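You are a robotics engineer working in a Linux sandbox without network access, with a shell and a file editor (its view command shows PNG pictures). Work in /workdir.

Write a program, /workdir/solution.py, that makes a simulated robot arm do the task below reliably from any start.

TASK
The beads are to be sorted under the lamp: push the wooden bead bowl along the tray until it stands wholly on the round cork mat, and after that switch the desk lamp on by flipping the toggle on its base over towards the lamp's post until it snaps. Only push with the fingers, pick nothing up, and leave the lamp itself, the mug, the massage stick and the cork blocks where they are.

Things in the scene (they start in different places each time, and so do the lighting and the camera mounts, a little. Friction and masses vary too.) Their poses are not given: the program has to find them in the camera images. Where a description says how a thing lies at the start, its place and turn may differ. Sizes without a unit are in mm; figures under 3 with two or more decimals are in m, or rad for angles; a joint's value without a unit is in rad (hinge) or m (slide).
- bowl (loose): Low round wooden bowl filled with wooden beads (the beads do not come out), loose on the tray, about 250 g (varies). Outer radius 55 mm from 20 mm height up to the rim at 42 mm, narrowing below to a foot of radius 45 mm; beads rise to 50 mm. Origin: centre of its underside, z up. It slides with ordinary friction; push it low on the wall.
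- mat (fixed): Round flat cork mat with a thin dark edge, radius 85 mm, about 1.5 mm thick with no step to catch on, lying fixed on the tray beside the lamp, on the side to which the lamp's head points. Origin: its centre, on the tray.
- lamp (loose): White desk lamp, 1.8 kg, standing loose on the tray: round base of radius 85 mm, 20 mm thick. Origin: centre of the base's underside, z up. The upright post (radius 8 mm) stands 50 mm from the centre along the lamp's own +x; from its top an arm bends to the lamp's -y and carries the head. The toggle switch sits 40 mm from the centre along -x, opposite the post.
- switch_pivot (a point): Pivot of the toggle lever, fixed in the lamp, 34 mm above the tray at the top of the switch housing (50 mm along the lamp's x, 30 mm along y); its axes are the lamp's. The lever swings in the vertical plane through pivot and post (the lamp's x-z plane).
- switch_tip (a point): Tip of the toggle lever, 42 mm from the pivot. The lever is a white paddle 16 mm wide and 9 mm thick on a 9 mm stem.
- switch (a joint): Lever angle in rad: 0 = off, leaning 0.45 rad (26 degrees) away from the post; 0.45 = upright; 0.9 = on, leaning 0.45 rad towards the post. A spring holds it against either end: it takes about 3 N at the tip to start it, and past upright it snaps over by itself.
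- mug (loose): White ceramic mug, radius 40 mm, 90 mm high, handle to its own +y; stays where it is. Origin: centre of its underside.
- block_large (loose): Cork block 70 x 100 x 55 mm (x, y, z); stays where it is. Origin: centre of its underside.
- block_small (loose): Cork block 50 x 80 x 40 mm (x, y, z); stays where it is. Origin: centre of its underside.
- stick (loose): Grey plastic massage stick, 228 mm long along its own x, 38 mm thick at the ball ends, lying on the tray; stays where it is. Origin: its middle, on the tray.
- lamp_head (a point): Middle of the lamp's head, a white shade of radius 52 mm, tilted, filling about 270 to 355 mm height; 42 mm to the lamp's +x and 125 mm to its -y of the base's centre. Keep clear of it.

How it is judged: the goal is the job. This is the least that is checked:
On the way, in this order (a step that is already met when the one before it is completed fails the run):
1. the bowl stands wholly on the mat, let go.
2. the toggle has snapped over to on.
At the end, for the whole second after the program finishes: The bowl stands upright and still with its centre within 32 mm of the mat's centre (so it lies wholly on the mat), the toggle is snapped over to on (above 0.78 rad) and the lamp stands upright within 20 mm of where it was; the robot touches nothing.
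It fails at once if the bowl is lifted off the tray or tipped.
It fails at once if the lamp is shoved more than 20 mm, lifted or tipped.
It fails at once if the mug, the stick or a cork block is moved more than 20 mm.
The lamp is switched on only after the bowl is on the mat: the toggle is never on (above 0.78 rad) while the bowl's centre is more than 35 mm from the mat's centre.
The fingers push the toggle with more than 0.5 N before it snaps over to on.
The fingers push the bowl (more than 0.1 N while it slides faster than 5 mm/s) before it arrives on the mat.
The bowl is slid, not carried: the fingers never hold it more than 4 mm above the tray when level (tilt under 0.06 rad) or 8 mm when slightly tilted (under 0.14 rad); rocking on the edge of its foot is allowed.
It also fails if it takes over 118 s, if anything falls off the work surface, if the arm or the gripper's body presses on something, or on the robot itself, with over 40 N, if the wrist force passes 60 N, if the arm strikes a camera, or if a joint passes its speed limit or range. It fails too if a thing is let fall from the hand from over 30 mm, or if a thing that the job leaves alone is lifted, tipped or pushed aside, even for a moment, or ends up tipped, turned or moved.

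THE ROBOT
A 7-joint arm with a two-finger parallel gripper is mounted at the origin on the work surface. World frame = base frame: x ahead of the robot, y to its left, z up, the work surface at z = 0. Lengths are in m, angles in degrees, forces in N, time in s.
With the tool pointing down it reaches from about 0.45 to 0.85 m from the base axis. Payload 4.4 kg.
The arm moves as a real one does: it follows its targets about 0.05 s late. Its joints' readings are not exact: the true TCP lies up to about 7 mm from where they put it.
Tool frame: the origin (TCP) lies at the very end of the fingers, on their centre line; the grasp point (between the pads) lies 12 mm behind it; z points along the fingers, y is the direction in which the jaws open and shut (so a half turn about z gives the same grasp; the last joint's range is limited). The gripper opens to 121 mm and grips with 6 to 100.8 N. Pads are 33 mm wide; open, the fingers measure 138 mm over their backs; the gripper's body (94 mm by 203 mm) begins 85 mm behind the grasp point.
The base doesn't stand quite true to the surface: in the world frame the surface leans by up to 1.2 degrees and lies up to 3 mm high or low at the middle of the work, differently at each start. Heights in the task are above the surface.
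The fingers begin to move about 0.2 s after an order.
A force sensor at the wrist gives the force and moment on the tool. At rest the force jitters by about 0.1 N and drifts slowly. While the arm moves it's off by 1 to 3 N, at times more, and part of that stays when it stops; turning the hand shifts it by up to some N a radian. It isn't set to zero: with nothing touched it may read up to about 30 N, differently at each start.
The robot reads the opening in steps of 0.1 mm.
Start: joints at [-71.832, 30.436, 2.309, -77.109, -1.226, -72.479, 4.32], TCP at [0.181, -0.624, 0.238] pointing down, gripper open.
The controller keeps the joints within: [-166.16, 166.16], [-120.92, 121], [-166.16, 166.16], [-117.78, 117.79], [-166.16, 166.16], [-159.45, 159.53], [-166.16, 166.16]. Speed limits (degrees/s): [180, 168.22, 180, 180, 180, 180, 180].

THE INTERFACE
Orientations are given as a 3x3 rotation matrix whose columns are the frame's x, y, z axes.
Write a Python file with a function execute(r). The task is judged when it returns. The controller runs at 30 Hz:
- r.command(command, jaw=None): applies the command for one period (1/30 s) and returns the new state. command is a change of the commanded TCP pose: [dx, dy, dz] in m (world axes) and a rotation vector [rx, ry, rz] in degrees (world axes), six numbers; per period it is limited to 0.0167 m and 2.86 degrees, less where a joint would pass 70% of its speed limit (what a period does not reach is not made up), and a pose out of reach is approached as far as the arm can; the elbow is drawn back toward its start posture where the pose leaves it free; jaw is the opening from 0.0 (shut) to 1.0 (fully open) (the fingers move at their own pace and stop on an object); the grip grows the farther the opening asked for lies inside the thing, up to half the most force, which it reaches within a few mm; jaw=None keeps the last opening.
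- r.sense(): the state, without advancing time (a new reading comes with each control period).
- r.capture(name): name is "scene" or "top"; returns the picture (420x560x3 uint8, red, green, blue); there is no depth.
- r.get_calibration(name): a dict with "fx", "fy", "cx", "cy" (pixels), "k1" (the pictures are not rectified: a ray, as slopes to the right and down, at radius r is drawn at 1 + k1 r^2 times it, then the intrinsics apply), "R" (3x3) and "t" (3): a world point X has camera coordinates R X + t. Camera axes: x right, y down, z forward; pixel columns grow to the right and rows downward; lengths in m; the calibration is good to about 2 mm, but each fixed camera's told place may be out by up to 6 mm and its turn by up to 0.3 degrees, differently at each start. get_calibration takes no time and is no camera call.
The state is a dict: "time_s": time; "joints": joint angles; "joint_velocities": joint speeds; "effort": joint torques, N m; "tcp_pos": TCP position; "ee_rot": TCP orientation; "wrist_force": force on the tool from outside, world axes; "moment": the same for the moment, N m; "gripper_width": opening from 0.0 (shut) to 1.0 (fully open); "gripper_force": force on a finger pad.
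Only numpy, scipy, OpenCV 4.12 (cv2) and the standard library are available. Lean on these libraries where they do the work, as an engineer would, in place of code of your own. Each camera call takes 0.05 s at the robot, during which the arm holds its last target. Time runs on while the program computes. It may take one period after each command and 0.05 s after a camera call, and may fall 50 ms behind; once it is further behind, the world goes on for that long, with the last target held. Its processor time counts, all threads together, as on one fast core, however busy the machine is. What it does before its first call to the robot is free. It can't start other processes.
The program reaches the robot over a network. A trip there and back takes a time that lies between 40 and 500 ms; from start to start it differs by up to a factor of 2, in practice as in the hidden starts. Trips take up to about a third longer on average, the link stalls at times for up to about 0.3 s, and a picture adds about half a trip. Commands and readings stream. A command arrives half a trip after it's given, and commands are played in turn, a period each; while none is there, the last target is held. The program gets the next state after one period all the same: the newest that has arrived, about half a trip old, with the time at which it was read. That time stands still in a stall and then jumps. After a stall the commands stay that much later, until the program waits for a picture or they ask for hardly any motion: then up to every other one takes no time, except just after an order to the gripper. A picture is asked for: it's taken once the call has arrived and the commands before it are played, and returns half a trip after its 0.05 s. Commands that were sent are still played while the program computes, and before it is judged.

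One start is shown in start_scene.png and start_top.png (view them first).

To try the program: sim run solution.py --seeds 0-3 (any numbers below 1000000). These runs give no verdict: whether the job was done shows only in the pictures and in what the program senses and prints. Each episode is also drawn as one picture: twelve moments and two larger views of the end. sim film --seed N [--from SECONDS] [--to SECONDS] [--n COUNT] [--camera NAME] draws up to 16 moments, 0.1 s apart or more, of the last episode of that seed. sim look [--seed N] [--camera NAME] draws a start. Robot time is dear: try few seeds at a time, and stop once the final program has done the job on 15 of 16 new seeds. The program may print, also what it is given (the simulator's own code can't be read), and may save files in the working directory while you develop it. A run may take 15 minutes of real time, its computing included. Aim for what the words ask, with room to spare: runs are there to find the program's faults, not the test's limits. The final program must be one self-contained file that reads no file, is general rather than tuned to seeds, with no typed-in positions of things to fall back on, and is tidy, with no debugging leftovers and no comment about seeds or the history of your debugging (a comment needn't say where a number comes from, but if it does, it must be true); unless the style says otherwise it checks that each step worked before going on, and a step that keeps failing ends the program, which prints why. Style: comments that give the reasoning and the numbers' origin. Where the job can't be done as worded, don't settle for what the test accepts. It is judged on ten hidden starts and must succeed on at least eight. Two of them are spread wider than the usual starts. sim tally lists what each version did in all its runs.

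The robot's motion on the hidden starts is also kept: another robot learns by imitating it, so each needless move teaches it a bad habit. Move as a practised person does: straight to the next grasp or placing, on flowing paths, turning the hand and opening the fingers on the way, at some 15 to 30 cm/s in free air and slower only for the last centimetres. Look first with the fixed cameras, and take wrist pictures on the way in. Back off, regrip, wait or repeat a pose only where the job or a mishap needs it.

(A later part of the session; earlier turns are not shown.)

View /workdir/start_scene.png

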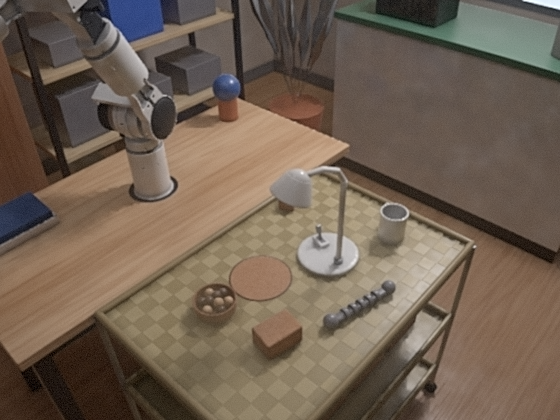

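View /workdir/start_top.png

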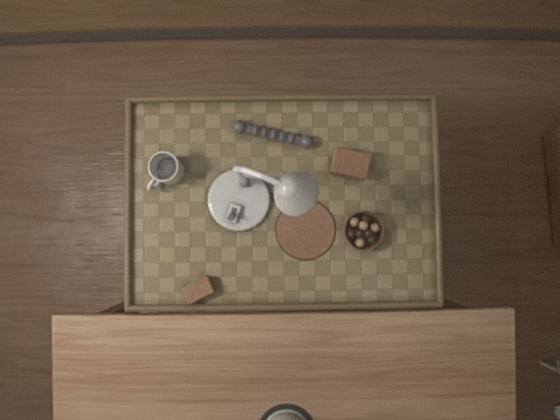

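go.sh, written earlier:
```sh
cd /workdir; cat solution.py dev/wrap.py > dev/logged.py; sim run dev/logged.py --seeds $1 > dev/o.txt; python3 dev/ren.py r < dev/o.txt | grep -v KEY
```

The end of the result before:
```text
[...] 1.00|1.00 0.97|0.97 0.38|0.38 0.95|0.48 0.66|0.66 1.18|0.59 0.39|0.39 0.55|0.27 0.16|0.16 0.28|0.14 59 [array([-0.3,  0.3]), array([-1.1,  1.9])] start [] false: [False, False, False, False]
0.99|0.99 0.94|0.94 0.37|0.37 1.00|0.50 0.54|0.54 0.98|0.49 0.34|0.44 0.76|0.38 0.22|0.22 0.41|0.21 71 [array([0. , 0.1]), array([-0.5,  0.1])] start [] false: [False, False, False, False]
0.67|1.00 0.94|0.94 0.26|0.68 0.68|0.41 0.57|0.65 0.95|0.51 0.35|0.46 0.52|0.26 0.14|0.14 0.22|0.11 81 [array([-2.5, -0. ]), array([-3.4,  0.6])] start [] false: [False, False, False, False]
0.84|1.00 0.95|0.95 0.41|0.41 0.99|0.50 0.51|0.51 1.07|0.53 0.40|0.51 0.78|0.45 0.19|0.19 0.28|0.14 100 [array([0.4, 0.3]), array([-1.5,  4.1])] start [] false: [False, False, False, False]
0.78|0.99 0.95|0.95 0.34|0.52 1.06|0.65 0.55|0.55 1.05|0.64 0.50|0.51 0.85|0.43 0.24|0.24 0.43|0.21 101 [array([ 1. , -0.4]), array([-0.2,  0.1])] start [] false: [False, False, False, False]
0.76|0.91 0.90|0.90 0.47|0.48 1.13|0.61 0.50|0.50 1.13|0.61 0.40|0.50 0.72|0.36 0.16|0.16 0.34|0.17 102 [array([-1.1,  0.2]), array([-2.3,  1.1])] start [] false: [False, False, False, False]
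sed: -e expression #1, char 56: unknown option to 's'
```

```bash
cd /workdir; sed -i 's/and three quarters of what shows must agree\./and four fifths of what shows must agree./; s/max(0.45, 0.75 \* in_view/max(0.45, 0.8 * in_view/' solution.py; bash dev/go.sh 5005,14,81 | grep -v drawn; cat solution.py dev/fault.py dev/wrap.py > dev/faulty.py; sim run dev/faulty.py --seeds 58 > dev/o.txt; python3 dev/ren.py r < dev/o.txt; python3 dev/an.py 5005 14 81 58; python3 dev/fin.py 5005 14 81 58
```

View /workdir/dev/z.png

```text
seed 5005: ran (17.54 s, 0.99 s of it while the program computed)
  peaks (forces smoothed over 0.04 s; joint_speed as a share of its limit): {'wrist_N': 4.89, 'joint_speed': 0.39}
  printed:
    the bowl stands 9 mm from the mat's centre
    the toggle is on
seed 14: ran (24.02 s, 0.88 s of it while the program computed)
  peaks (forces smoothed over 0.04 s; joint_speed as a share of its limit): {'wrist_N': 3.96, 'joint_speed': 0.27}
  printed:
    the bowl stands 29 mm from the mat's centre
    the toggle is on
seed 81: ran (16.22 s, 0.92 s of it while the program computed)
  peaks (forces smoothed over 0.04 s; joint_speed as a share of its limit): {'wrist_N': 5.01, 'joint_speed': 0.4}
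  printed:
    the bowl stands 12 mm from the mat's centre
    the toggle is on
3 run
seed 58: ran (31.82 s, 1.34 s of it while the program computed)
  peaks (forces smoothed over 0.04 s; joint_speed as a share of its limit): {'wrist_N': 4.1, 'joint_speed': 0.53}
  printed:
    the bowl stands 205 mm from the mat's centre
    the bowl stands 7 mm from the mat's centre
    the toggle is on
    KEY 1291002236
seed 58 drawn, picture: /workdir/pics/film_63_58.png
1 run
5005 t0 2.0 T 14.9 room [ 13.  28.  77. 130.] q3 -0.0 23.0 q4 -113.5 q7 -1.0 74.0 recal [-3.6 -3.4  0.1] pics [('t', 277), ('s', 368), ('t', 368)]
14 t0 2.2 T 20.7 room [ 17.  22.  74. 131.] q3 -12.0 19.0 q4 -113.6 q7 3.0 89.0 recal [ 0.1  5.5 -0. ] pics [('t', 212), ('t', 268), ('t', 387), ('s', 474), ('t', 474)]
81 t0 2.2 T 13.0 room [ 21.  24.  63. 104.] q3 -0.0 16.0 q4 -115.3 q7 -14.0 46.0 recal [-0.6 -0.3 -0. ] pics [('t', 204), ('s', 297), ('t', 297)]
58 t0 1.8 T 29.2 room [16. 17. 48. 90.] q3 -4.0 21.0 q4 -112.9 q7 -26.0 66.0 recal [ 6.7 -3.3 -0.1] pics [('t', 243), ('s', 243), ('t', 243), ('t', 496), ('s', 578), ('s', 729), ('t', 729)]
5005 bowl off 8.7 (moved 0.9 since check) lamp 0.3 mug 0.1 block_large 0.2 block_small 0.9 | off: k -0.06 a 0.49 diff 0.52 on: k -1.60 a 0.13 diff 0.39
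14 bowl off 30.1 (moved 1.0 since check) lamp 0.3 mug 0.1 block_large 1.4 block_small 0.0 | off: k -0.14 a 0.32 diff 0.37 on: k -0.59 a 0.12 diff 0.33
81 bowl off 10.8 (moved 0.9 since check) lamp 0.2 mug 0.0 block_large 0.2 block_small 5.0 | off: k -0.02 a 0.42 diff 0.43 on: k -1.16 a 0.25 diff 0.57
58 bowl off 7.3 (moved 0.5 since check) lamp 0.2 mug 0.1 block_large 0.1 block_small 1.0 | off: k -0.03 a 0.26 diff 0.27 on: k -0.73 a 0.17 diff 0.34
```

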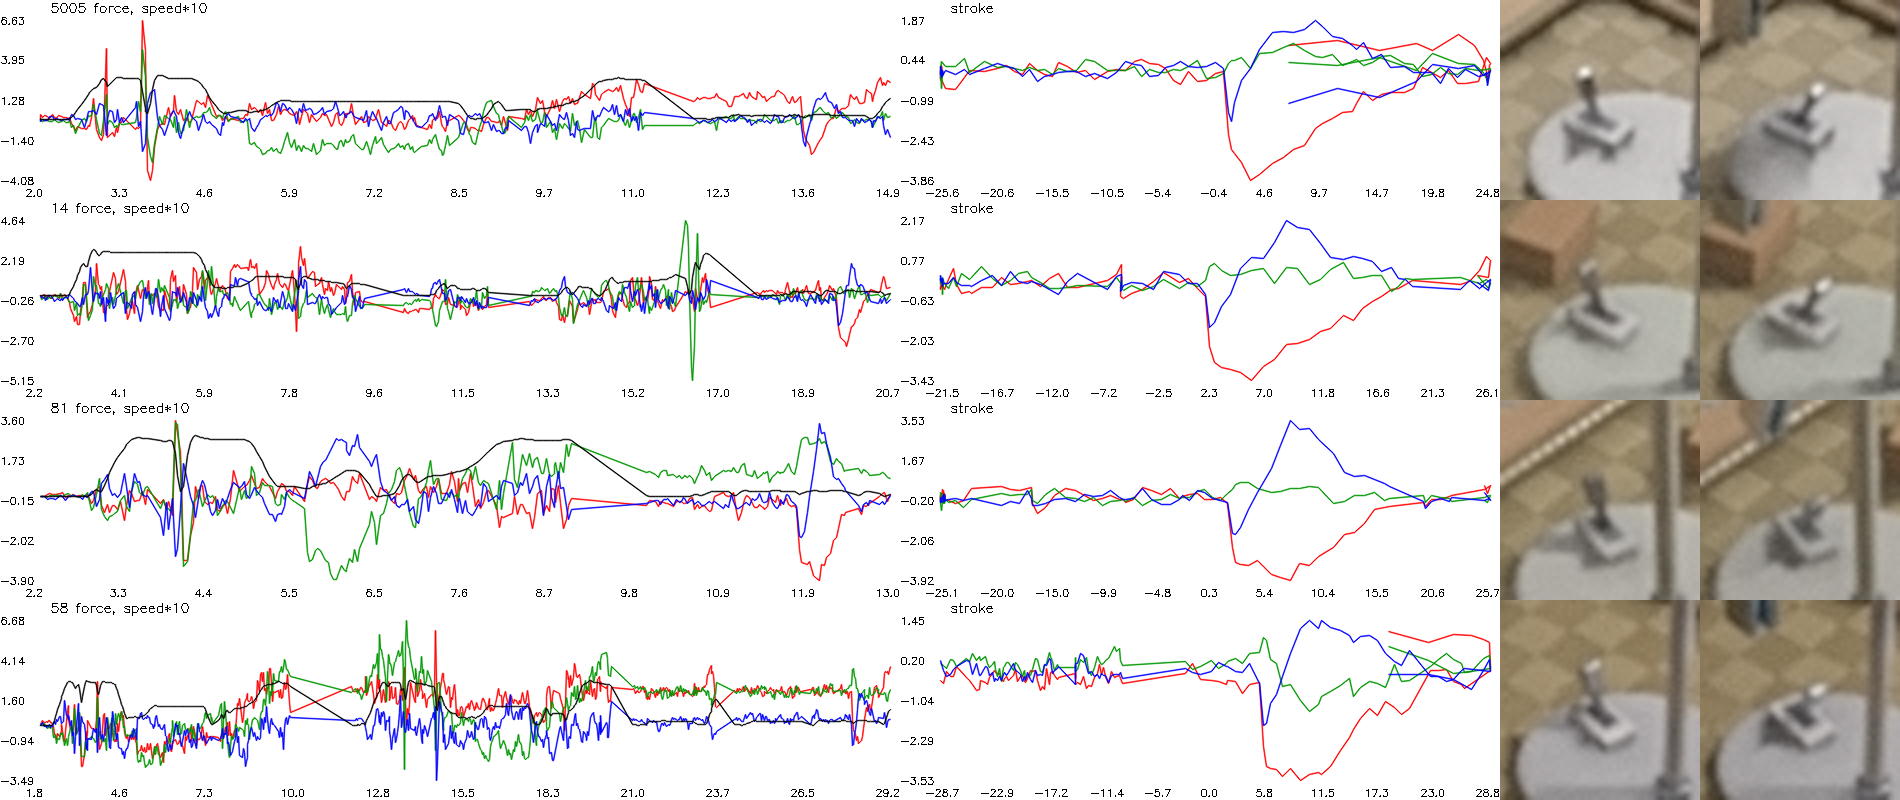

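```bash
cd /workdir; cat > dev/v10.py <<'E'
from tp import *
import solution as S
rows=[]
for s,n in (('81','block_small'),('14','block_large')):
    d=pickle.load(open(f'/workdir/dev/data/r{s}.pkl','rb'));vs=[S.View(Fake(d),k) for k in('top','scene')];sc=S.survey(vs);o=[]
    for v in vs:
        u=v.project(np.r_[sc.poses[n][:2],.04]).astype(int);a,b=d[v.name],[p for k,i,p in d['pics'] if k==v.name][-1]
        for im in (a,b,cv2.convertScaleAbs(cv2.absdiff(a,b),alpha=4)): o.append(cv2.resize(im[u[1]-32:u[1]+32,u[0]-32:u[0]+32,::-1],None,fx=4.8,fy=4.8,interpolation=cv2.INTER_CUBIC))
    rows.append(np.hstack(o))
cv2.imwrite('/workdir/dev/z.png',np.vstack(rows))
E
python3 dev/v10.py
```

View /workdir/dev/z.png

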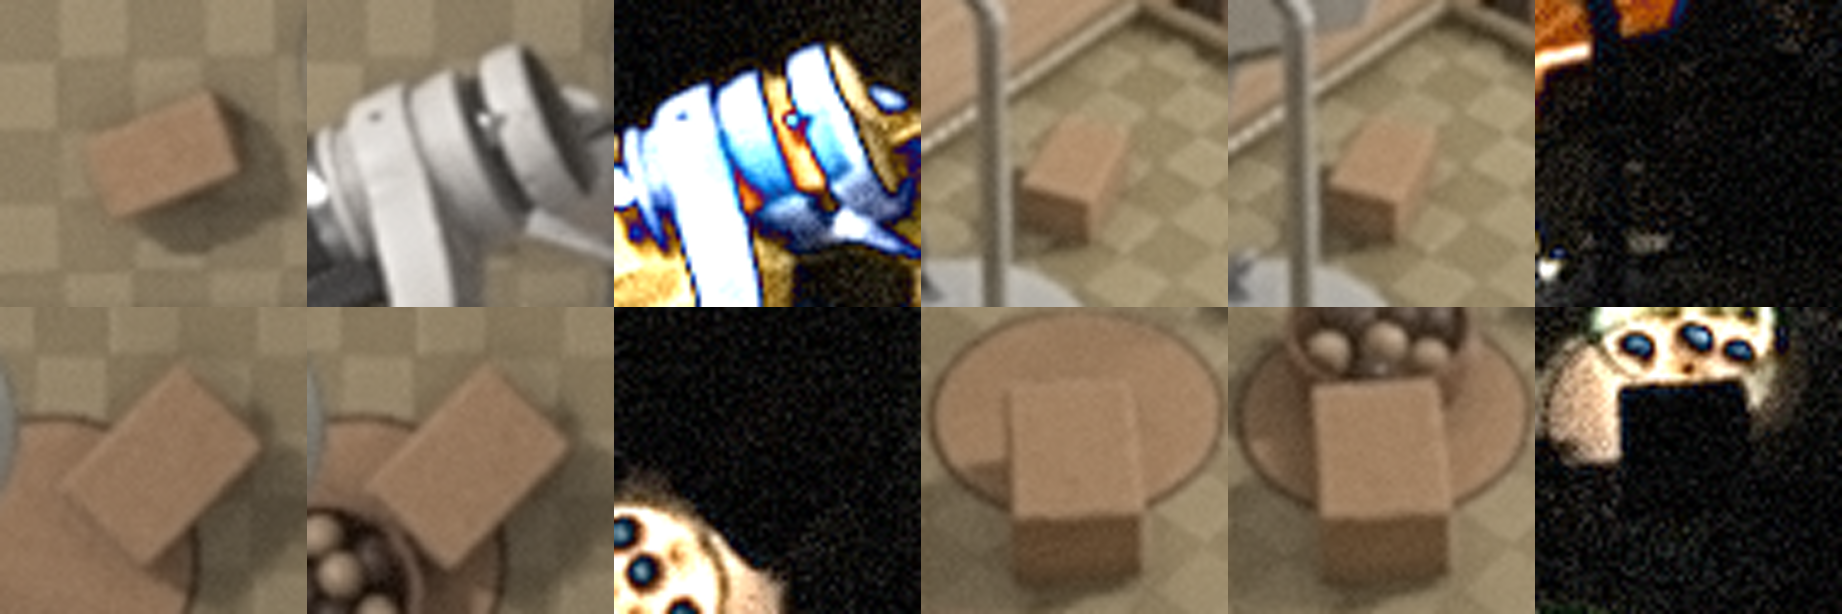

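```bash
cd /workdir; PYTHONPATH=dev python3 - <<'E'
from ed import Ed
e=Ed('solution.py')
e.rep("# A late reading may still be from the way here; those lie ahead of the target.","# Only readings from this stroke count, once it is under way; older ones may lie ahead.")
e.rep("at < progress(states[i]) + 0.002:","at < progress(states[i]) + 0.005:")
import ast,re
s=e.s;names=[n.name for n in ast.walk(ast.parse(s)) if isinstance(n,ast.FunctionDef)]+re.findall(r'\b[A-Z][A-Z_]{2,}\b',s)
print('unused:',{n for n in names if len(re.findall(r'\b'+n+r'\b',s))<2}, 'lines',s.count('\n'), 'longest',max(map(len,s.split('\n'))))
E
grep -n -i -E "seed|debug|pickle|open\(" solution.py; md5sum solution.py; sim run solution.py --seeds 6000-6007 | tee dev/f1.txt | grep -v drawn
```

```text
unused: {'execute', 'BORDER_CONSTANT', 'INTER_LINEAR'} lines 1046 longest 100
b751303774bb80846df496862366df1b  solution.py
seed 6000: ran (16.58 s, 1.15 s of it while the program computed)
  peaks (forces smoothed over 0.04 s; joint_speed as a share of its limit): {'wrist_N': 3.65, 'joint_speed': 0.45}
  printed:
    the bowl stands 2 mm from the mat's centre
    the toggle is on
seed 6001: ran (15.9 s, 0.83 s of it while the program computed)
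  peaks (forces smoothed over 0.04 s; joint_speed as a share of its limit): {'wrist_N': 7.27, 'joint_speed': 0.3}
  printed:
    the bowl stands 5 mm from the mat's centre
    the toggle is on
seed 6002: ran (15.51 s, 0.78 s of it while the program computed)
  peaks (forces smoothed over 0.04 s; joint_speed as a share of its limit): {'wrist_N': 4.79, 'joint_speed': 0.34}
  printed:
    the bowl stands 4 mm from the mat's centre
    the toggle is on
seed 6003: ran (15.57 s, 0.78 s of it while the program computed)
  peaks (forces smoothed over 0.04 s; joint_speed as a share of its limit): {'wrist_N': 3.27, 'joint_speed': 0.33}
  printed:
    the bowl stands 2 mm from the mat's centre
    the toggle is on
seed 6004: ran (14.61 s, 0.85 s of it while the program computed)
  peaks (forces smoothed over 0.04 s; joint_speed as a share of its limit): {'wrist_N': 8.05, 'joint_speed': 0.33}
  printed:
    the bowl stands 1 mm from the mat's centre
    the toggle is on
seed 6005: ran (14.32 s, 0.77 s of it while the program computed)
  peaks (forces smoothed over 0.04 s; joint_speed as a share of its limit): {'wrist_N': 3.06, 'joint_speed': 0.3}
  printed:
    the bowl stands 8 mm from the mat's centre
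    the toggle is on
seed 6006: ran (16.44 s, 0.69 s of it while the program computed)
  peaks (forces smoothed over 0.04 s; joint_speed as a share of its limit): {'wrist_N': 4.92, 'joint_speed': 0.29}
  printed:
    the bowl stands 6 mm from the mat's centre
    the toggle is on
seed 6007: ran (16.07 s, 0.88 s of it while the program computed)
  peaks (forces smoothed over 0.04 s; joint_speed as a share of its limit): {'wrist_N': 3.76, 'joint_speed': 0.35}
  printed:
    the bowl stands 4 mm from the mat's centre
    the toggle is on
8 run
```

```bash
cd /workdir; md5sum solution.py; sim run solution.py --seeds 6008-6015 2>&1 | tail -100; cat dev/f1.txt
```

```text
b751303774bb80846df496862366df1b  solution.py
seed 6008: ran (14.47 s, 0.82 s of it while the program computed)
  peaks (forces smoothed over 0.04 s; joint_speed as a share of its limit): {'wrist_N': 6.73, 'joint_speed': 0.34}
  printed:
    the bowl stands 6 mm from the mat's centre
    the toggle is on
seed 6009: ran (16.47 s, 0.88 s of it while the program computed)
  peaks (forces smoothed over 0.04 s; joint_speed as a share of its limit): {'wrist_N': 5.1, 'joint_speed': 0.34}
  printed:
    the bowl stands 6 mm from the mat's centre
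    the toggle is on
seed 6010: ran (15.29 s, 1.02 s of it while the program computed)
  peaks (forces smoothed over 0.04 s; joint_speed as a share of its limit): {'wrist_N': 3.29, 'joint_speed': 0.46}
  printed:
    the bowl stands 5 mm from the mat's centre
    the toggle is on
seed 6011: ran (17.26 s, 1.18 s of it while the program computed)
  peaks (forces smoothed over 0.04 s; joint_speed as a share of its limit): {'wrist_N': 4.43, 'joint_speed': 0.47}
  printed:
    the bowl stands 4 mm from the mat's centre
    the toggle is on
seed 6012: ran (15.42 s, 0.81 s of it while the program computed)
  peaks (forces smoothed over 0.04 s; joint_speed as a share of its limit): {'wrist_N': 3.81, 'joint_speed': 0.28}
  printed:
    the bowl stands 4 mm from the mat's centre
    the toggle is on
seed 6013: ran (14.52 s, 0.93 s of it while the program computed)
  peaks (forces smoothed over 0.04 s; joint_speed as a share of its limit): {'wrist_N': 3.86, 'joint_speed': 0.37}
  printed:
    the bowl stands 5 mm from the mat's centre
    the toggle is on
seed 6014: ran (15.37 s, 1.08 s of it while the program computed)
  peaks (forces smoothed over 0.04 s; joint_speed as a share of its limit): {'wrist_N': 5.61, 'joint_speed': 0.34}
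  printed:
    the bowl stands 11 mm from the mat's centre
    the toggle is on
seed 6015: ran (15.64 s, 0.91 s of it while the program computed)
  peaks (forces smoothed over 0.04 s; joint_speed as a share of its limit): {'wrist_N': 7.24, 'joint_speed': 0.38}
  printed:
    the bowl stands 1 mm from the mat's centre
    the toggle is on
seed 6008 drawn, picture: /workdir/pics/film_79_6008.png
seed 6009 drawn, picture: /workdir/pics/film_79_6009.png
seed 6010 drawn, picture: /workdir/pics/film_79_6010.png
seed 6011 drawn, picture: /workdir/pics/film_79_6011.png
seed 6012 drawn, picture: /workdir/pics/film_79_6012.png
seed 6013 drawn, picture: /workdir/pics/film_79_6013.png
seed 6014 drawn, picture: /workdir/pics/film_79_6014.png
seed 6015 drawn, picture: /workdir/pics/film_79_6015.png
8 run
seed 6000: ran (16.58 s, 1.15 s of it while the program computed)
  peaks (forces smoothed over 0.04 s; joint_speed as a share of its limit): {'wrist_N': 3.65, 'joint_speed': 0.45}
  printed:
    the bowl stands 2 mm from the mat's centre
    the toggle is on
seed 6001: ran (15.9 s, 0.83 s of it while the program computed)
  peaks (forces smoothed over 0.04 s; joint_speed as a share of its limit): {'wrist_N': 7.27, 'joint_speed': 0.3}
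  printed:
    the bowl stands 5 mm from the mat's centre
    the toggle is on
seed 6002: ran (15.51 s, 0.78 s of it while the program computed)
  peaks (forces smoothed over 0.04 s; joint_speed as a share of its limit): {'wrist_N': 4.79, 'joint_speed': 0.34}
  printed:
    the bowl stands 4 mm from the mat's centre
    the toggle is on
seed 6003: ran (15.57 s, 0.78 s of it while the program computed)
  peaks (forces smoothed over 0.04 s; joint_speed as a share of its limit): {'wrist_N': 3.27, 'joint_speed': 0.33}
  printed:
    the bowl stands 2 mm from the mat's centre
    the toggle is on
seed 6004: ran (14.61 s, 0.85 s of it while the program computed)
  peaks (forces smoothed over 0.04 s; joint_speed as a share of its limit): {'wrist_N': 8.05, 'joint_speed': 0.33}
  printed:
    the bowl stands 1 mm from the mat's centre
    the toggle is on
seed 6005: ran (14.32 s, 0.77 s of it while the program computed)
  peaks (forces smoothed over 0.04 s; joint_speed as a share of its limit): {'wrist_N': 3.06, 'joint_speed': 0.3}
  printed:
    the bowl stands 8 mm from the mat's centre
    the toggle is on
seed 6006: ran (16.44 s, 0.69 s of it while the program computed)
  peaks (forces smoothed over 0.04 s; joint_speed as a share of its limit): {'wrist_N': 4.92, 'joint_speed': 0.29}
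  printed:
    the bowl stands 6 mm from the mat's centre
    the toggle is on
seed 6007: ran (16.07 s, 0.88 s of it while the program computed)
  peaks (forces smoothed over 0.04 s; joint_speed as a share of its limit): {'wrist_N': 3.76, 'joint_speed': 0.35}
  printed:
    the bowl stands 4 mm from the mat's centre
    the toggle is on
seed 6000 drawn, picture: /workdir/pics/film_71_6000.png
seed 6001 drawn, picture: /workdir/pics/film_71_6001.png
seed 6002 drawn, picture: /workdir/pics/film_71_6002.png
seed 6003 drawn, picture: /workdir/pics/film_71_6003.png
seed 6004 drawn, picture: /workdir/pics/film_71_6004.png
seed 6005 drawn, picture: /workdir/pics/film_71_6005.png
seed 6006 drawn, picture: /workdir/pics/film_71_6006.png
seed 6007 drawn, picture: /workdir/pics/film_71_6007.png
8 run
```

View /workdir/pics/film_79_6014.png

```bash
cd /workdir; sim tally | tail -20; python3 -c "
import cv2;print(cv2.imread('pics/film_79_6014.png').shape)"; sim look --seed 6014 --camera top
```

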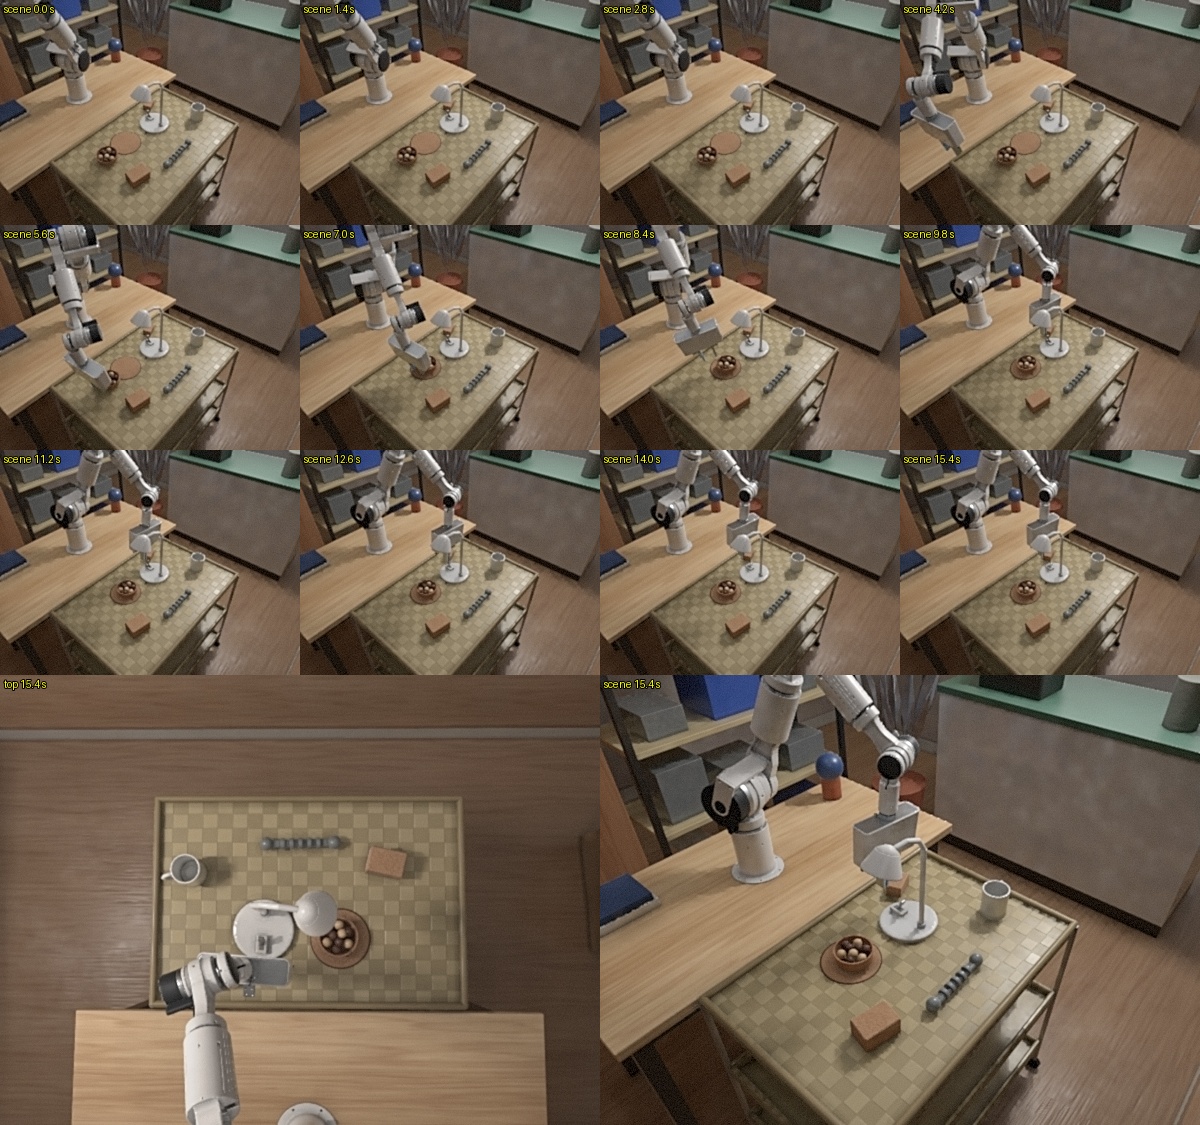

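```text
version 1, dev/grab.py: 2 runs, on seeds 0-1; peak wrist force 0 N, highest fall 0 mm, largest shift of a thing to be left alone 0 mm
version 2, dev/grab.py: 7 runs, on seeds 2-3,6-7,10,14,17; peak wrist force 0 N, highest fall 0 mm, largest shift of a thing to be left alone 0 mm
version 3, dev/grab.py: 27 runs, on seeds 2-3,6-7,10,14,17,19,24,29,36-37,39,41,46,53,58-59,69,71,76-77,81-82,91,5004-5005; peak wrist force 0 N, highest fall 0 mm, largest shift of a thing to be left alone 0 mm
version 4, dev/probe.py: 1 runs, on seeds 0; peak wrist force 3 N, highest fall 0 mm, largest shift of a thing to be left alone 0 mm
version 5, dev/logged.py: 1 runs, on seeds 2; peak wrist force 4 N, highest fall 0 mm, largest shift of a thing to be left alone 0 mm
version 6, dev/logged.py: 6 runs, on seeds 3,7,14,36,71,81; peak wrist force 13 N, highest fall 0 mm, largest shift of a thing to be left alone 0 mm
version 7, dev/logged.py: 6 runs, on seeds 7,14,36,100-102; peak wrist force 9 N, highest fall 0 mm, largest shift of a thing to be left alone 0 mm
version 8, dev/faulty.py: 1 runs, on seeds 59; peak wrist force 9 N, highest fall 0 mm, largest shift of a thing to be left alone 0 mm
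version 9, solution.py: 8 runs, on seeds 5000-5007; peak wrist force 7 N, highest fall 0 mm, largest shift of a thing to be left alone 0 mm
version 10, dev/logged.py: 3 runs, on seeds 14,81,5005; peak wrist force 5 N, highest fall 0 mm, largest shift of a thing to be left alone 0 mm
version 11, dev/faulty.py: 1 runs, on seeds 58; peak wrist force 4 N, highest fall 0 mm, largest shift of a thing to be left alone 0 mm
version 12, solution.py as it stands: 16 runs, on seeds 6000-6015; peak wrist force 8 N, highest fall 0 mm, largest shift of a thing to be left alone 0 mm
(1125, 1200, 3)
picture: /workdir/pics/look_101.png
```

```bash
cd /workdir; cat > dev/ends.py <<'E'
import cv2,glob,numpy as np
for name,seeds in (('a',range(6000,6004)),('b',range(6004,6008)),('c',range(6008,6012)),('d',range(6012,6016))):
    rows=[]
    for s in seeds:
        im=cv2.imread(glob.glob(f'pics/film_7[19]_{s}.png')[0])
        st=cv2.resize(im[:225,:300],(600,450),interpolation=cv2.INTER_CUBIC)
        top=im[675:,:600]; sc=im[675:,600:]
        f=lambda a,x,y:cv2.resize(a[y:y+180,x:x+240],None,fx=2.2,fy=2.2,interpolation=cv2.INTER_CUBIC)
        r=np.hstack([f(st,170,155),f(sc,170,155),f(top,190,160)])
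        cv2.putText(r,f'{s} start | end | end top',(5,20),0,0.7,(0,255,255),2)
        rows.append(r)
    cv2.imwrite(f'dev/ends_{name}.png',np.vstack(rows))
E
python3 dev/ends.py
```

View /workdir/dev/ends_a.png

View /workdir/dev/ends_b.png

View /workdir/dev/ends_c.png

View /workdir/dev/ends_d.png

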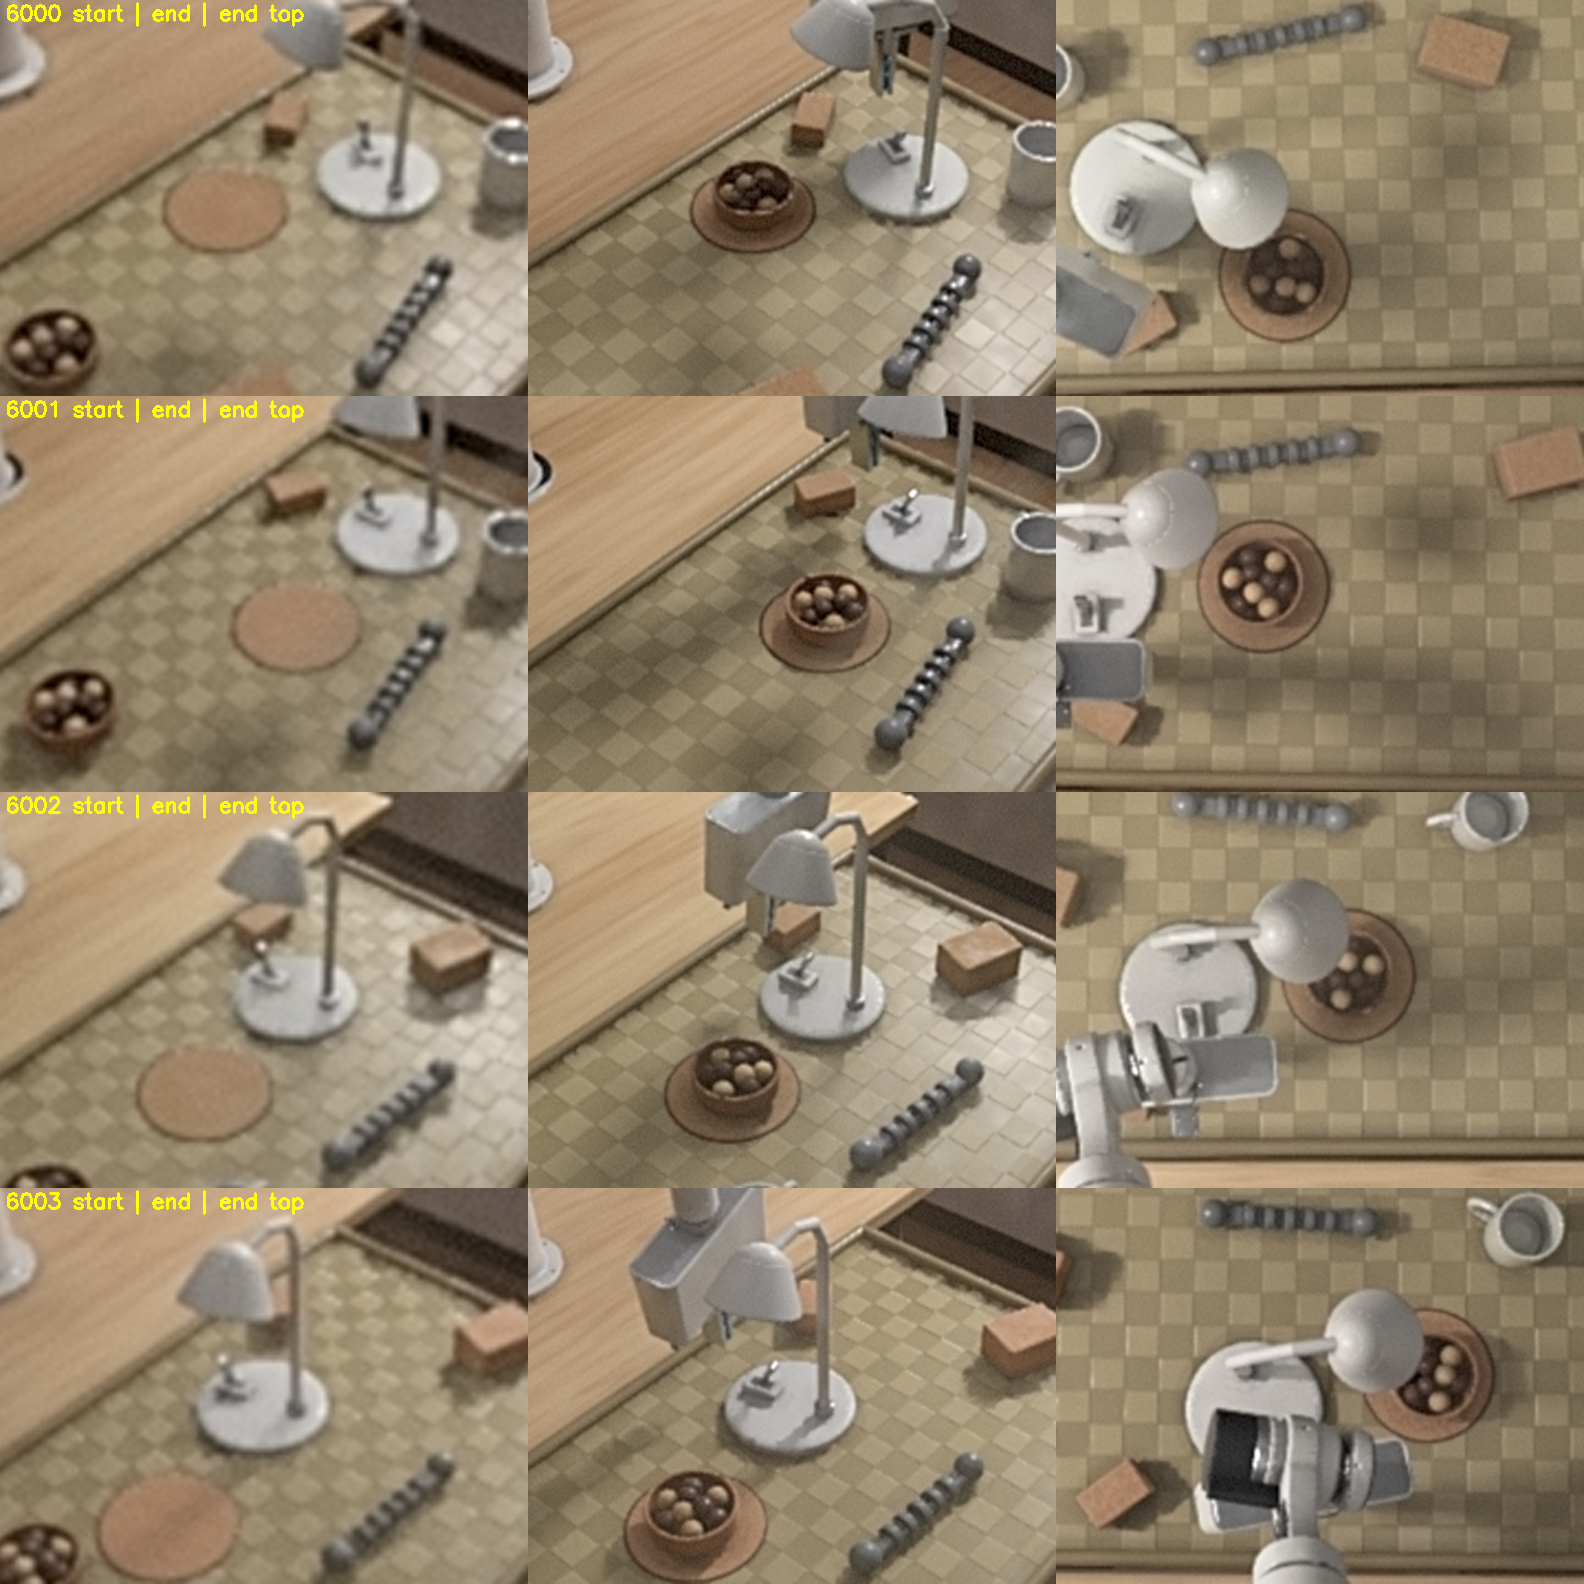

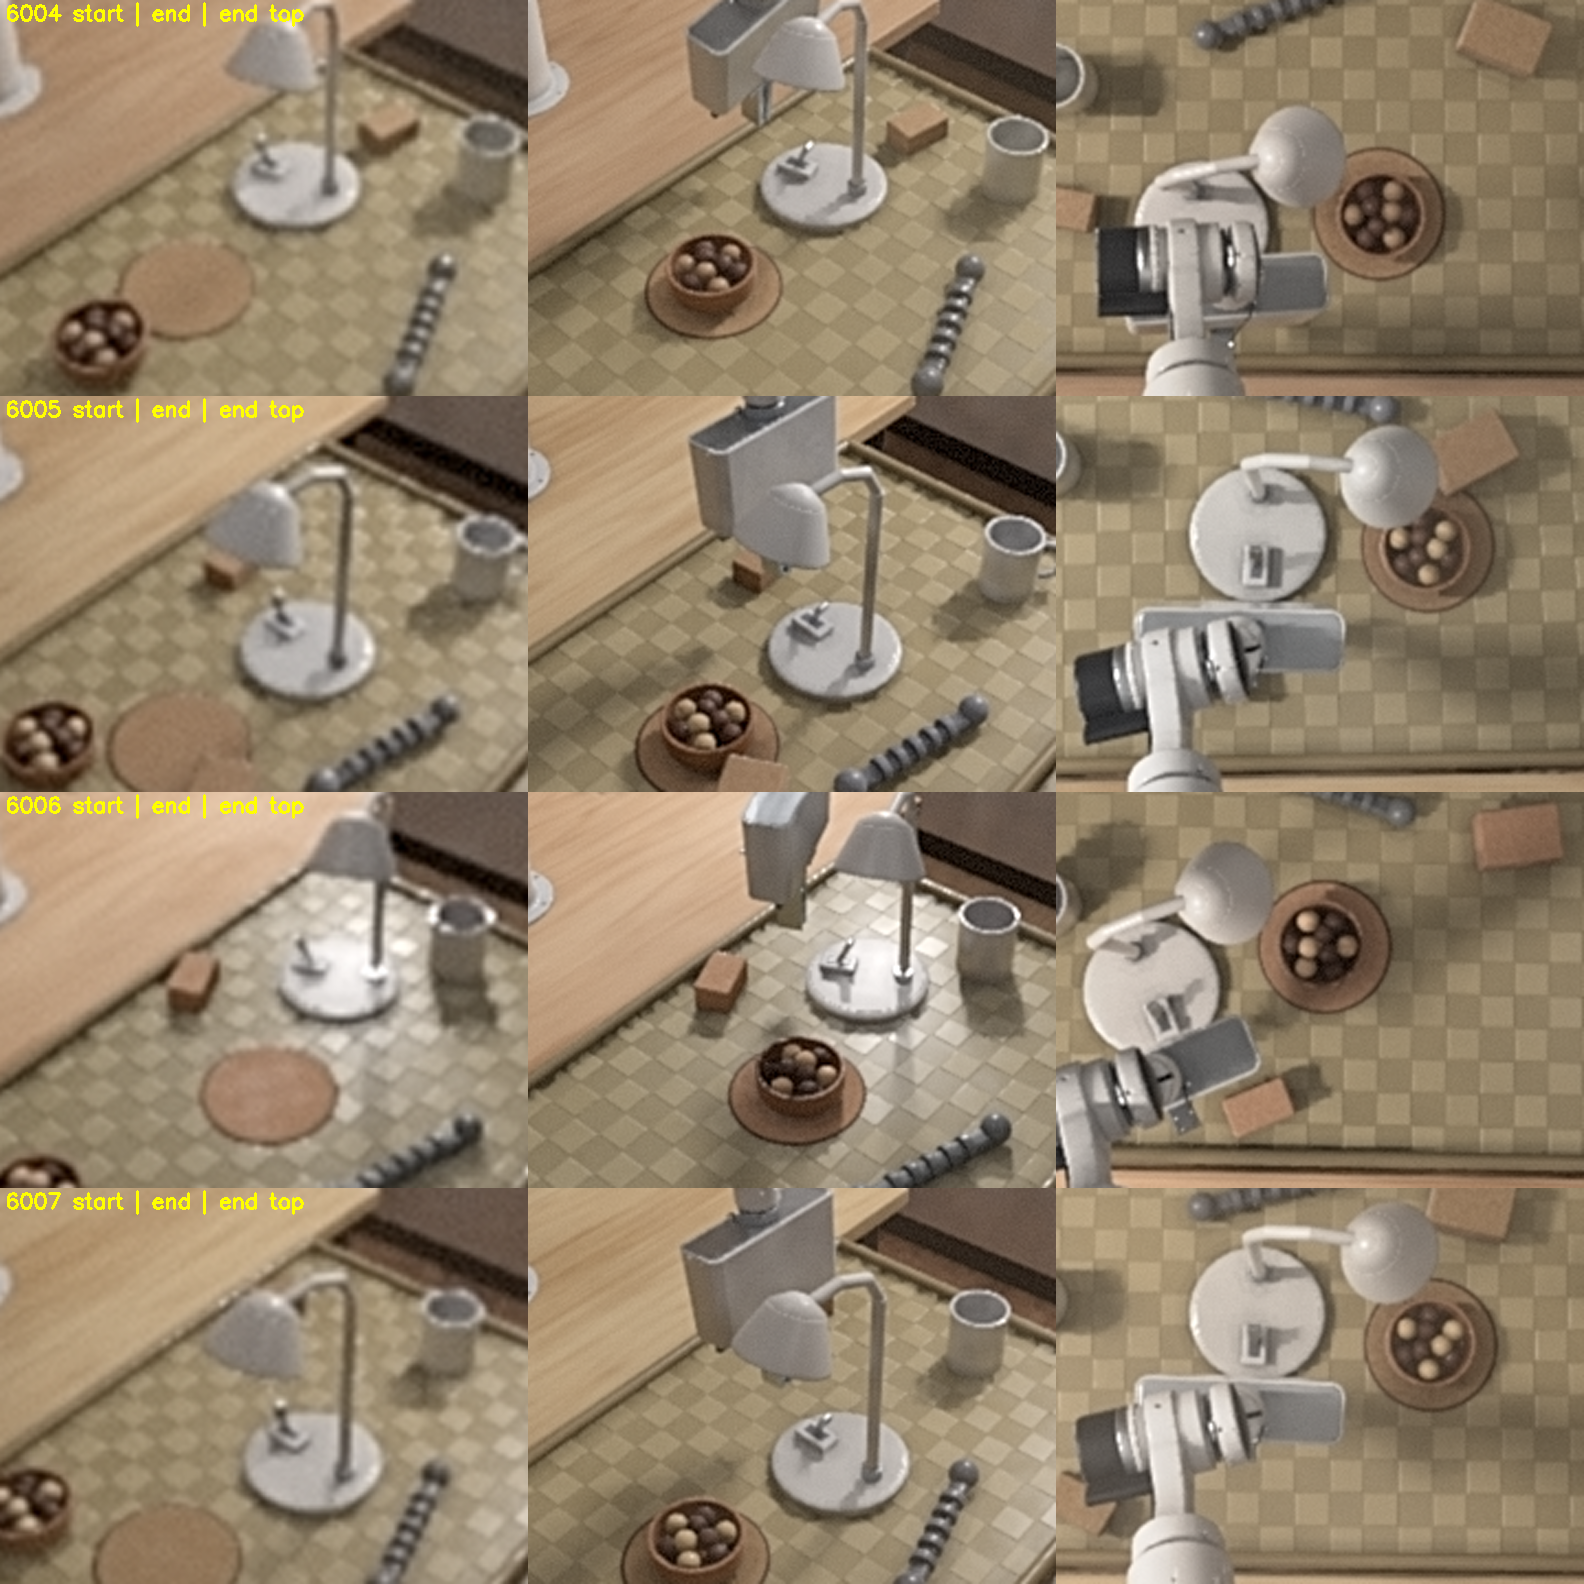

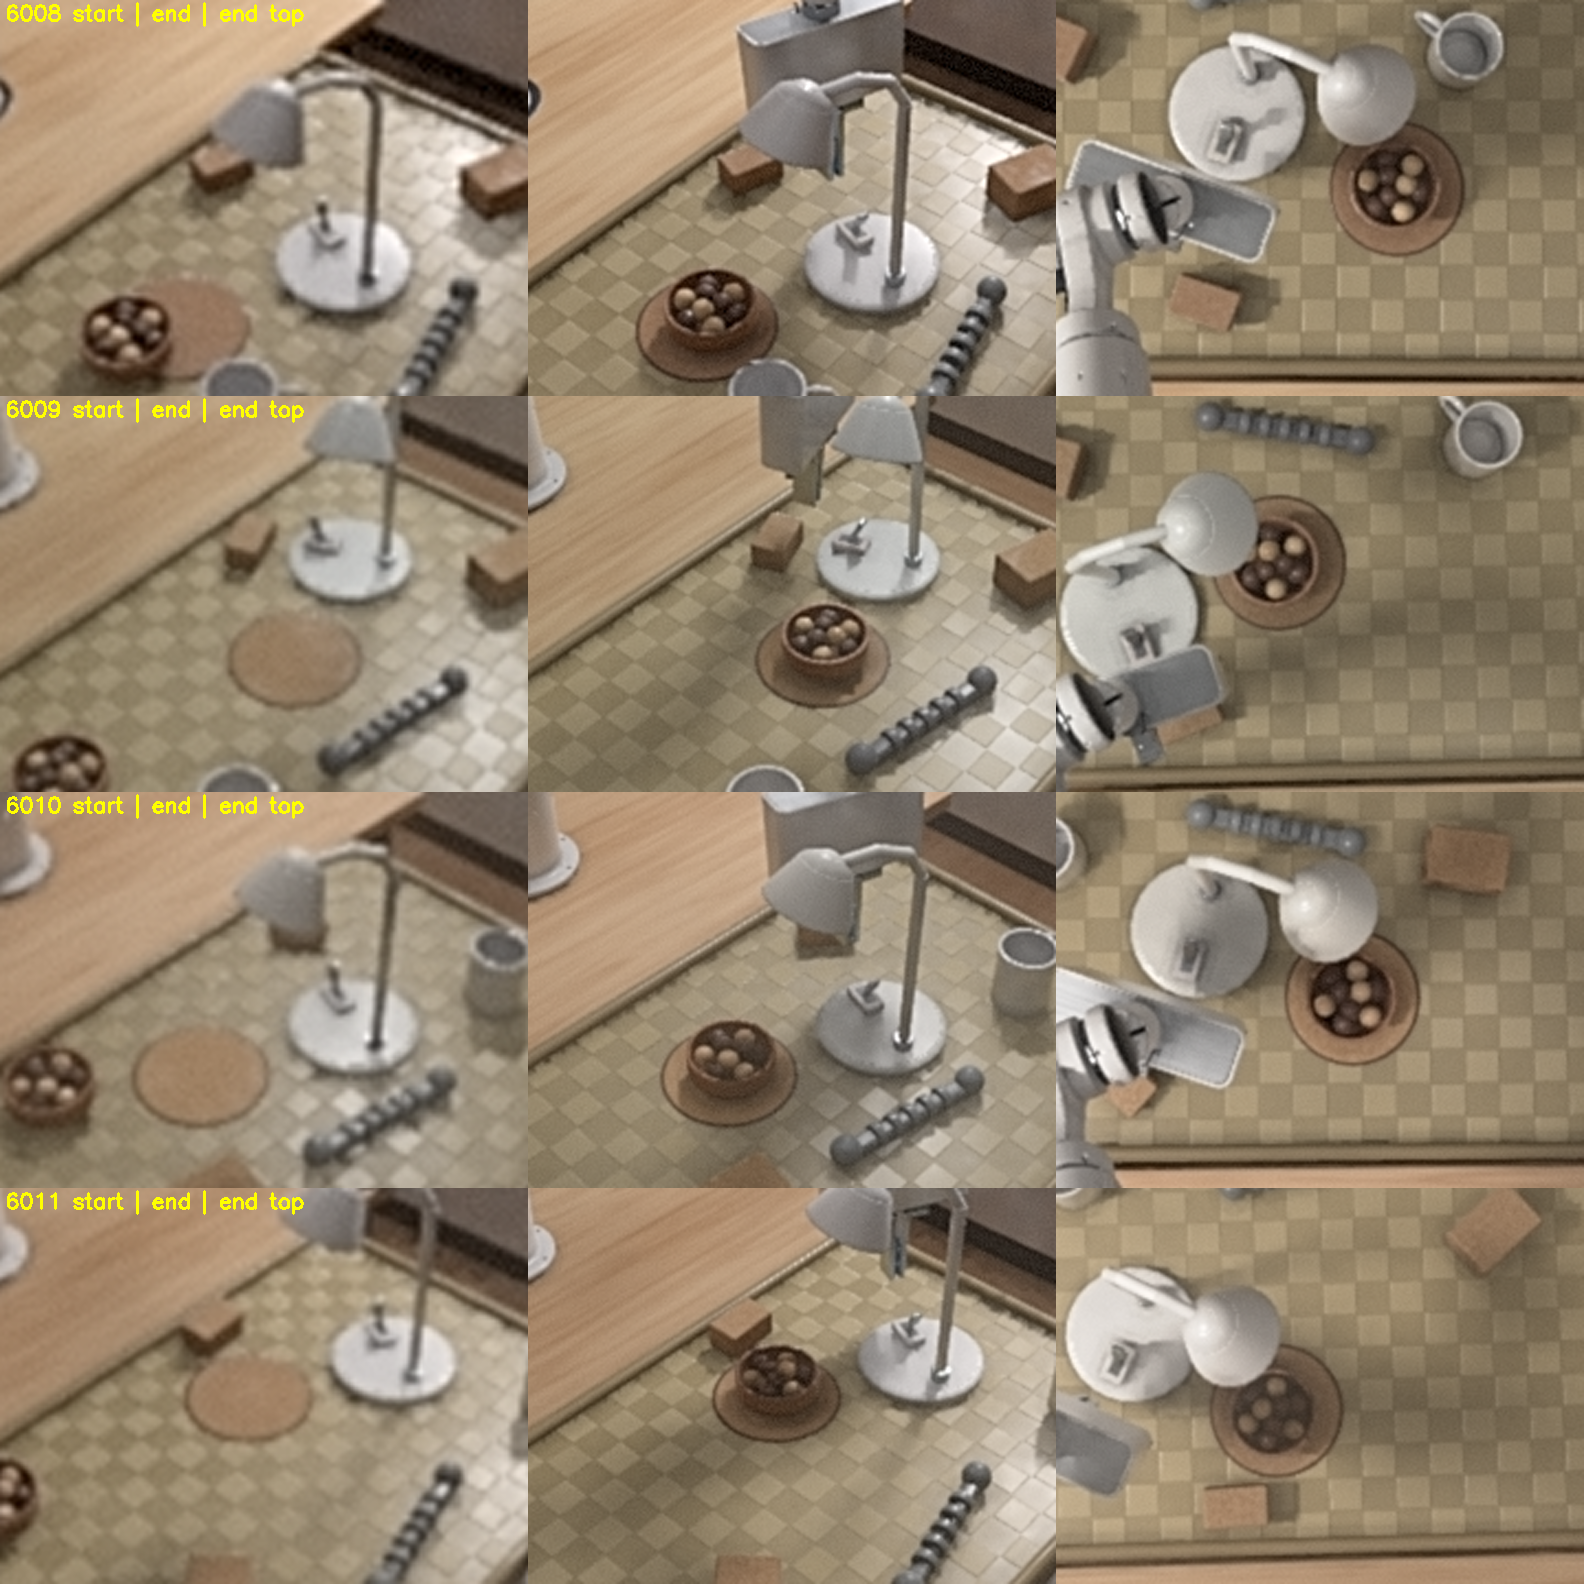

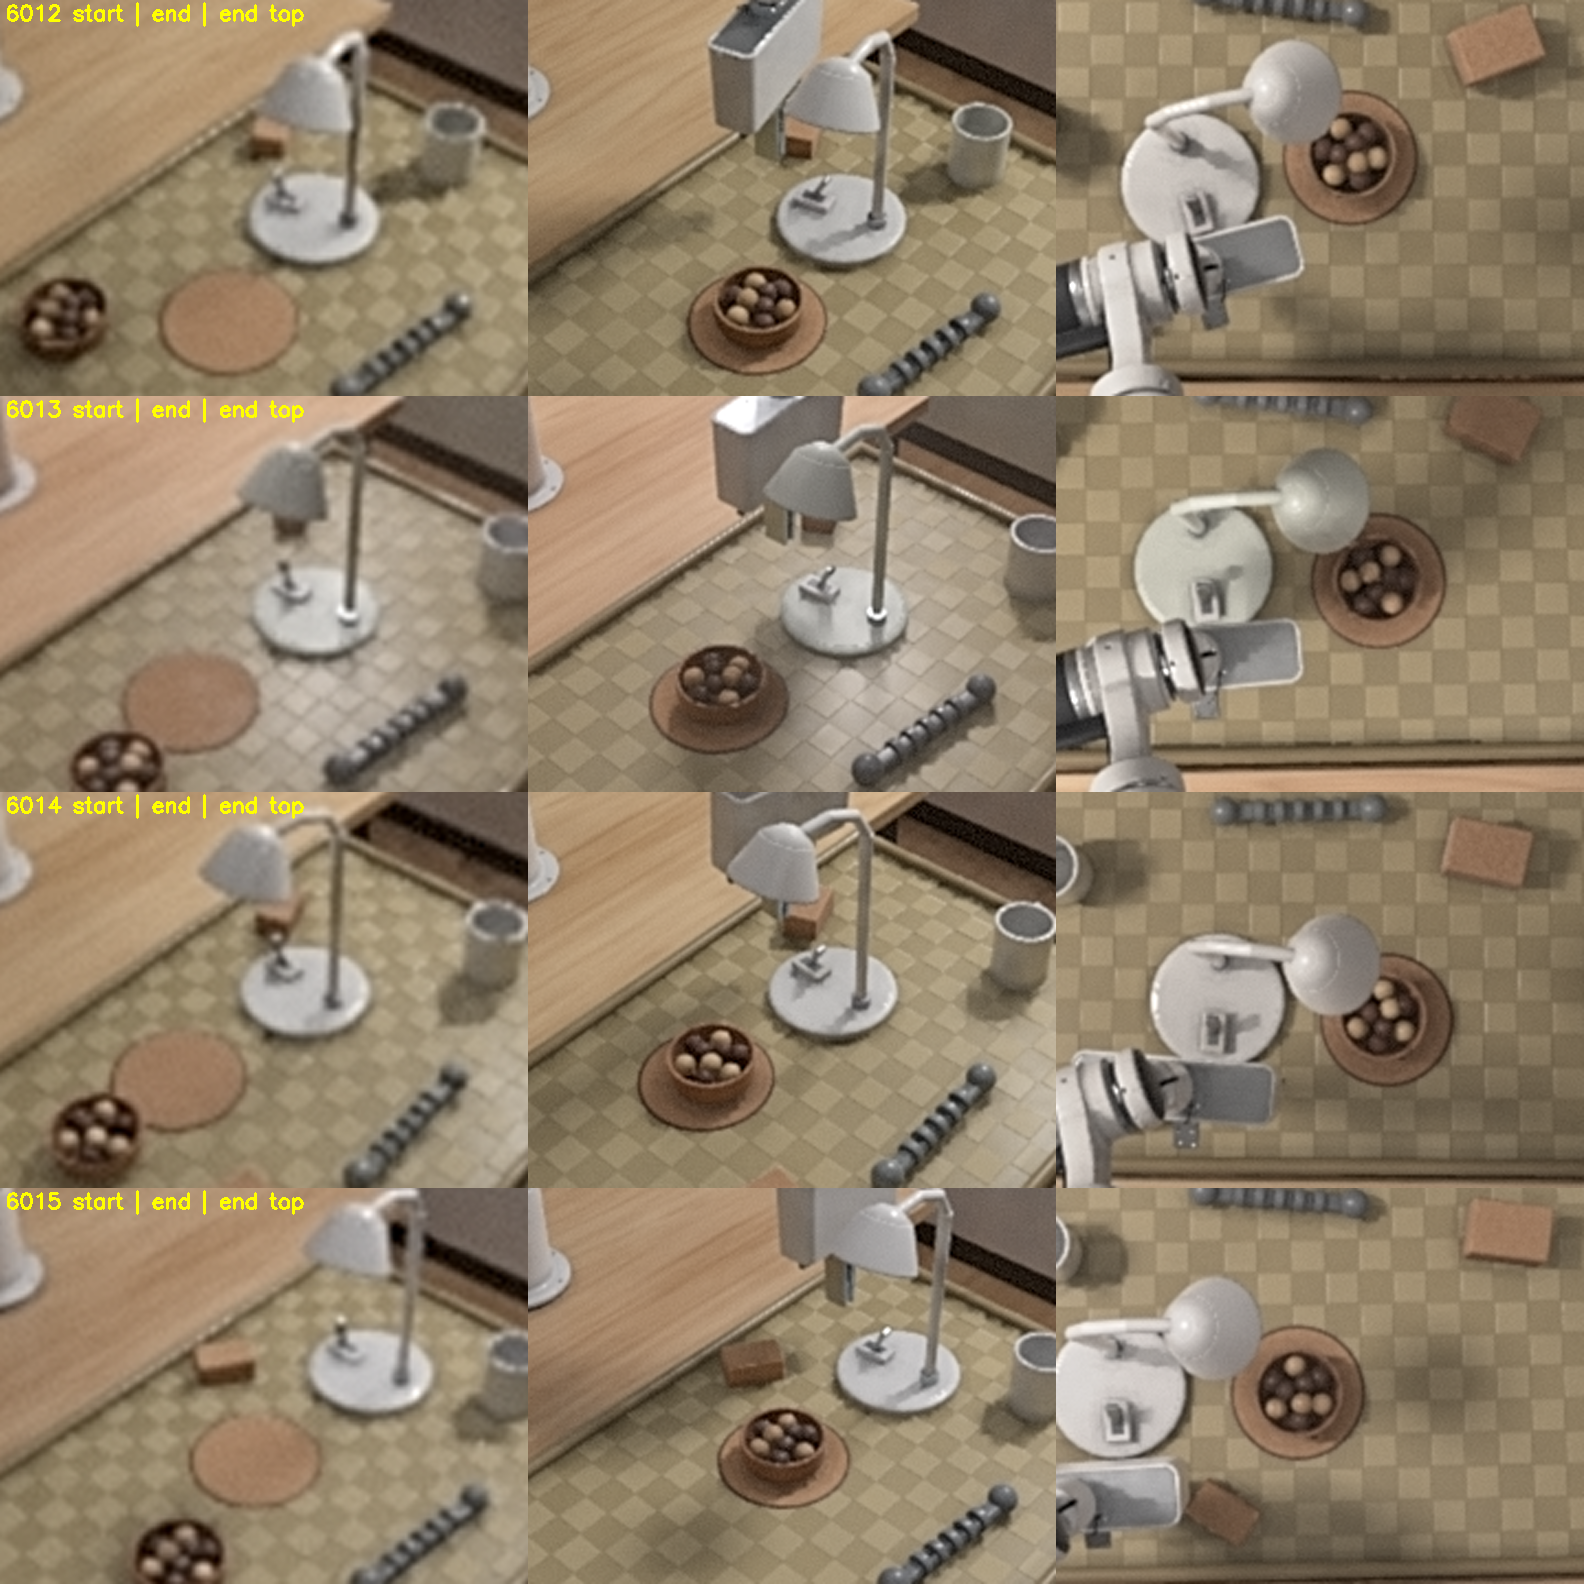

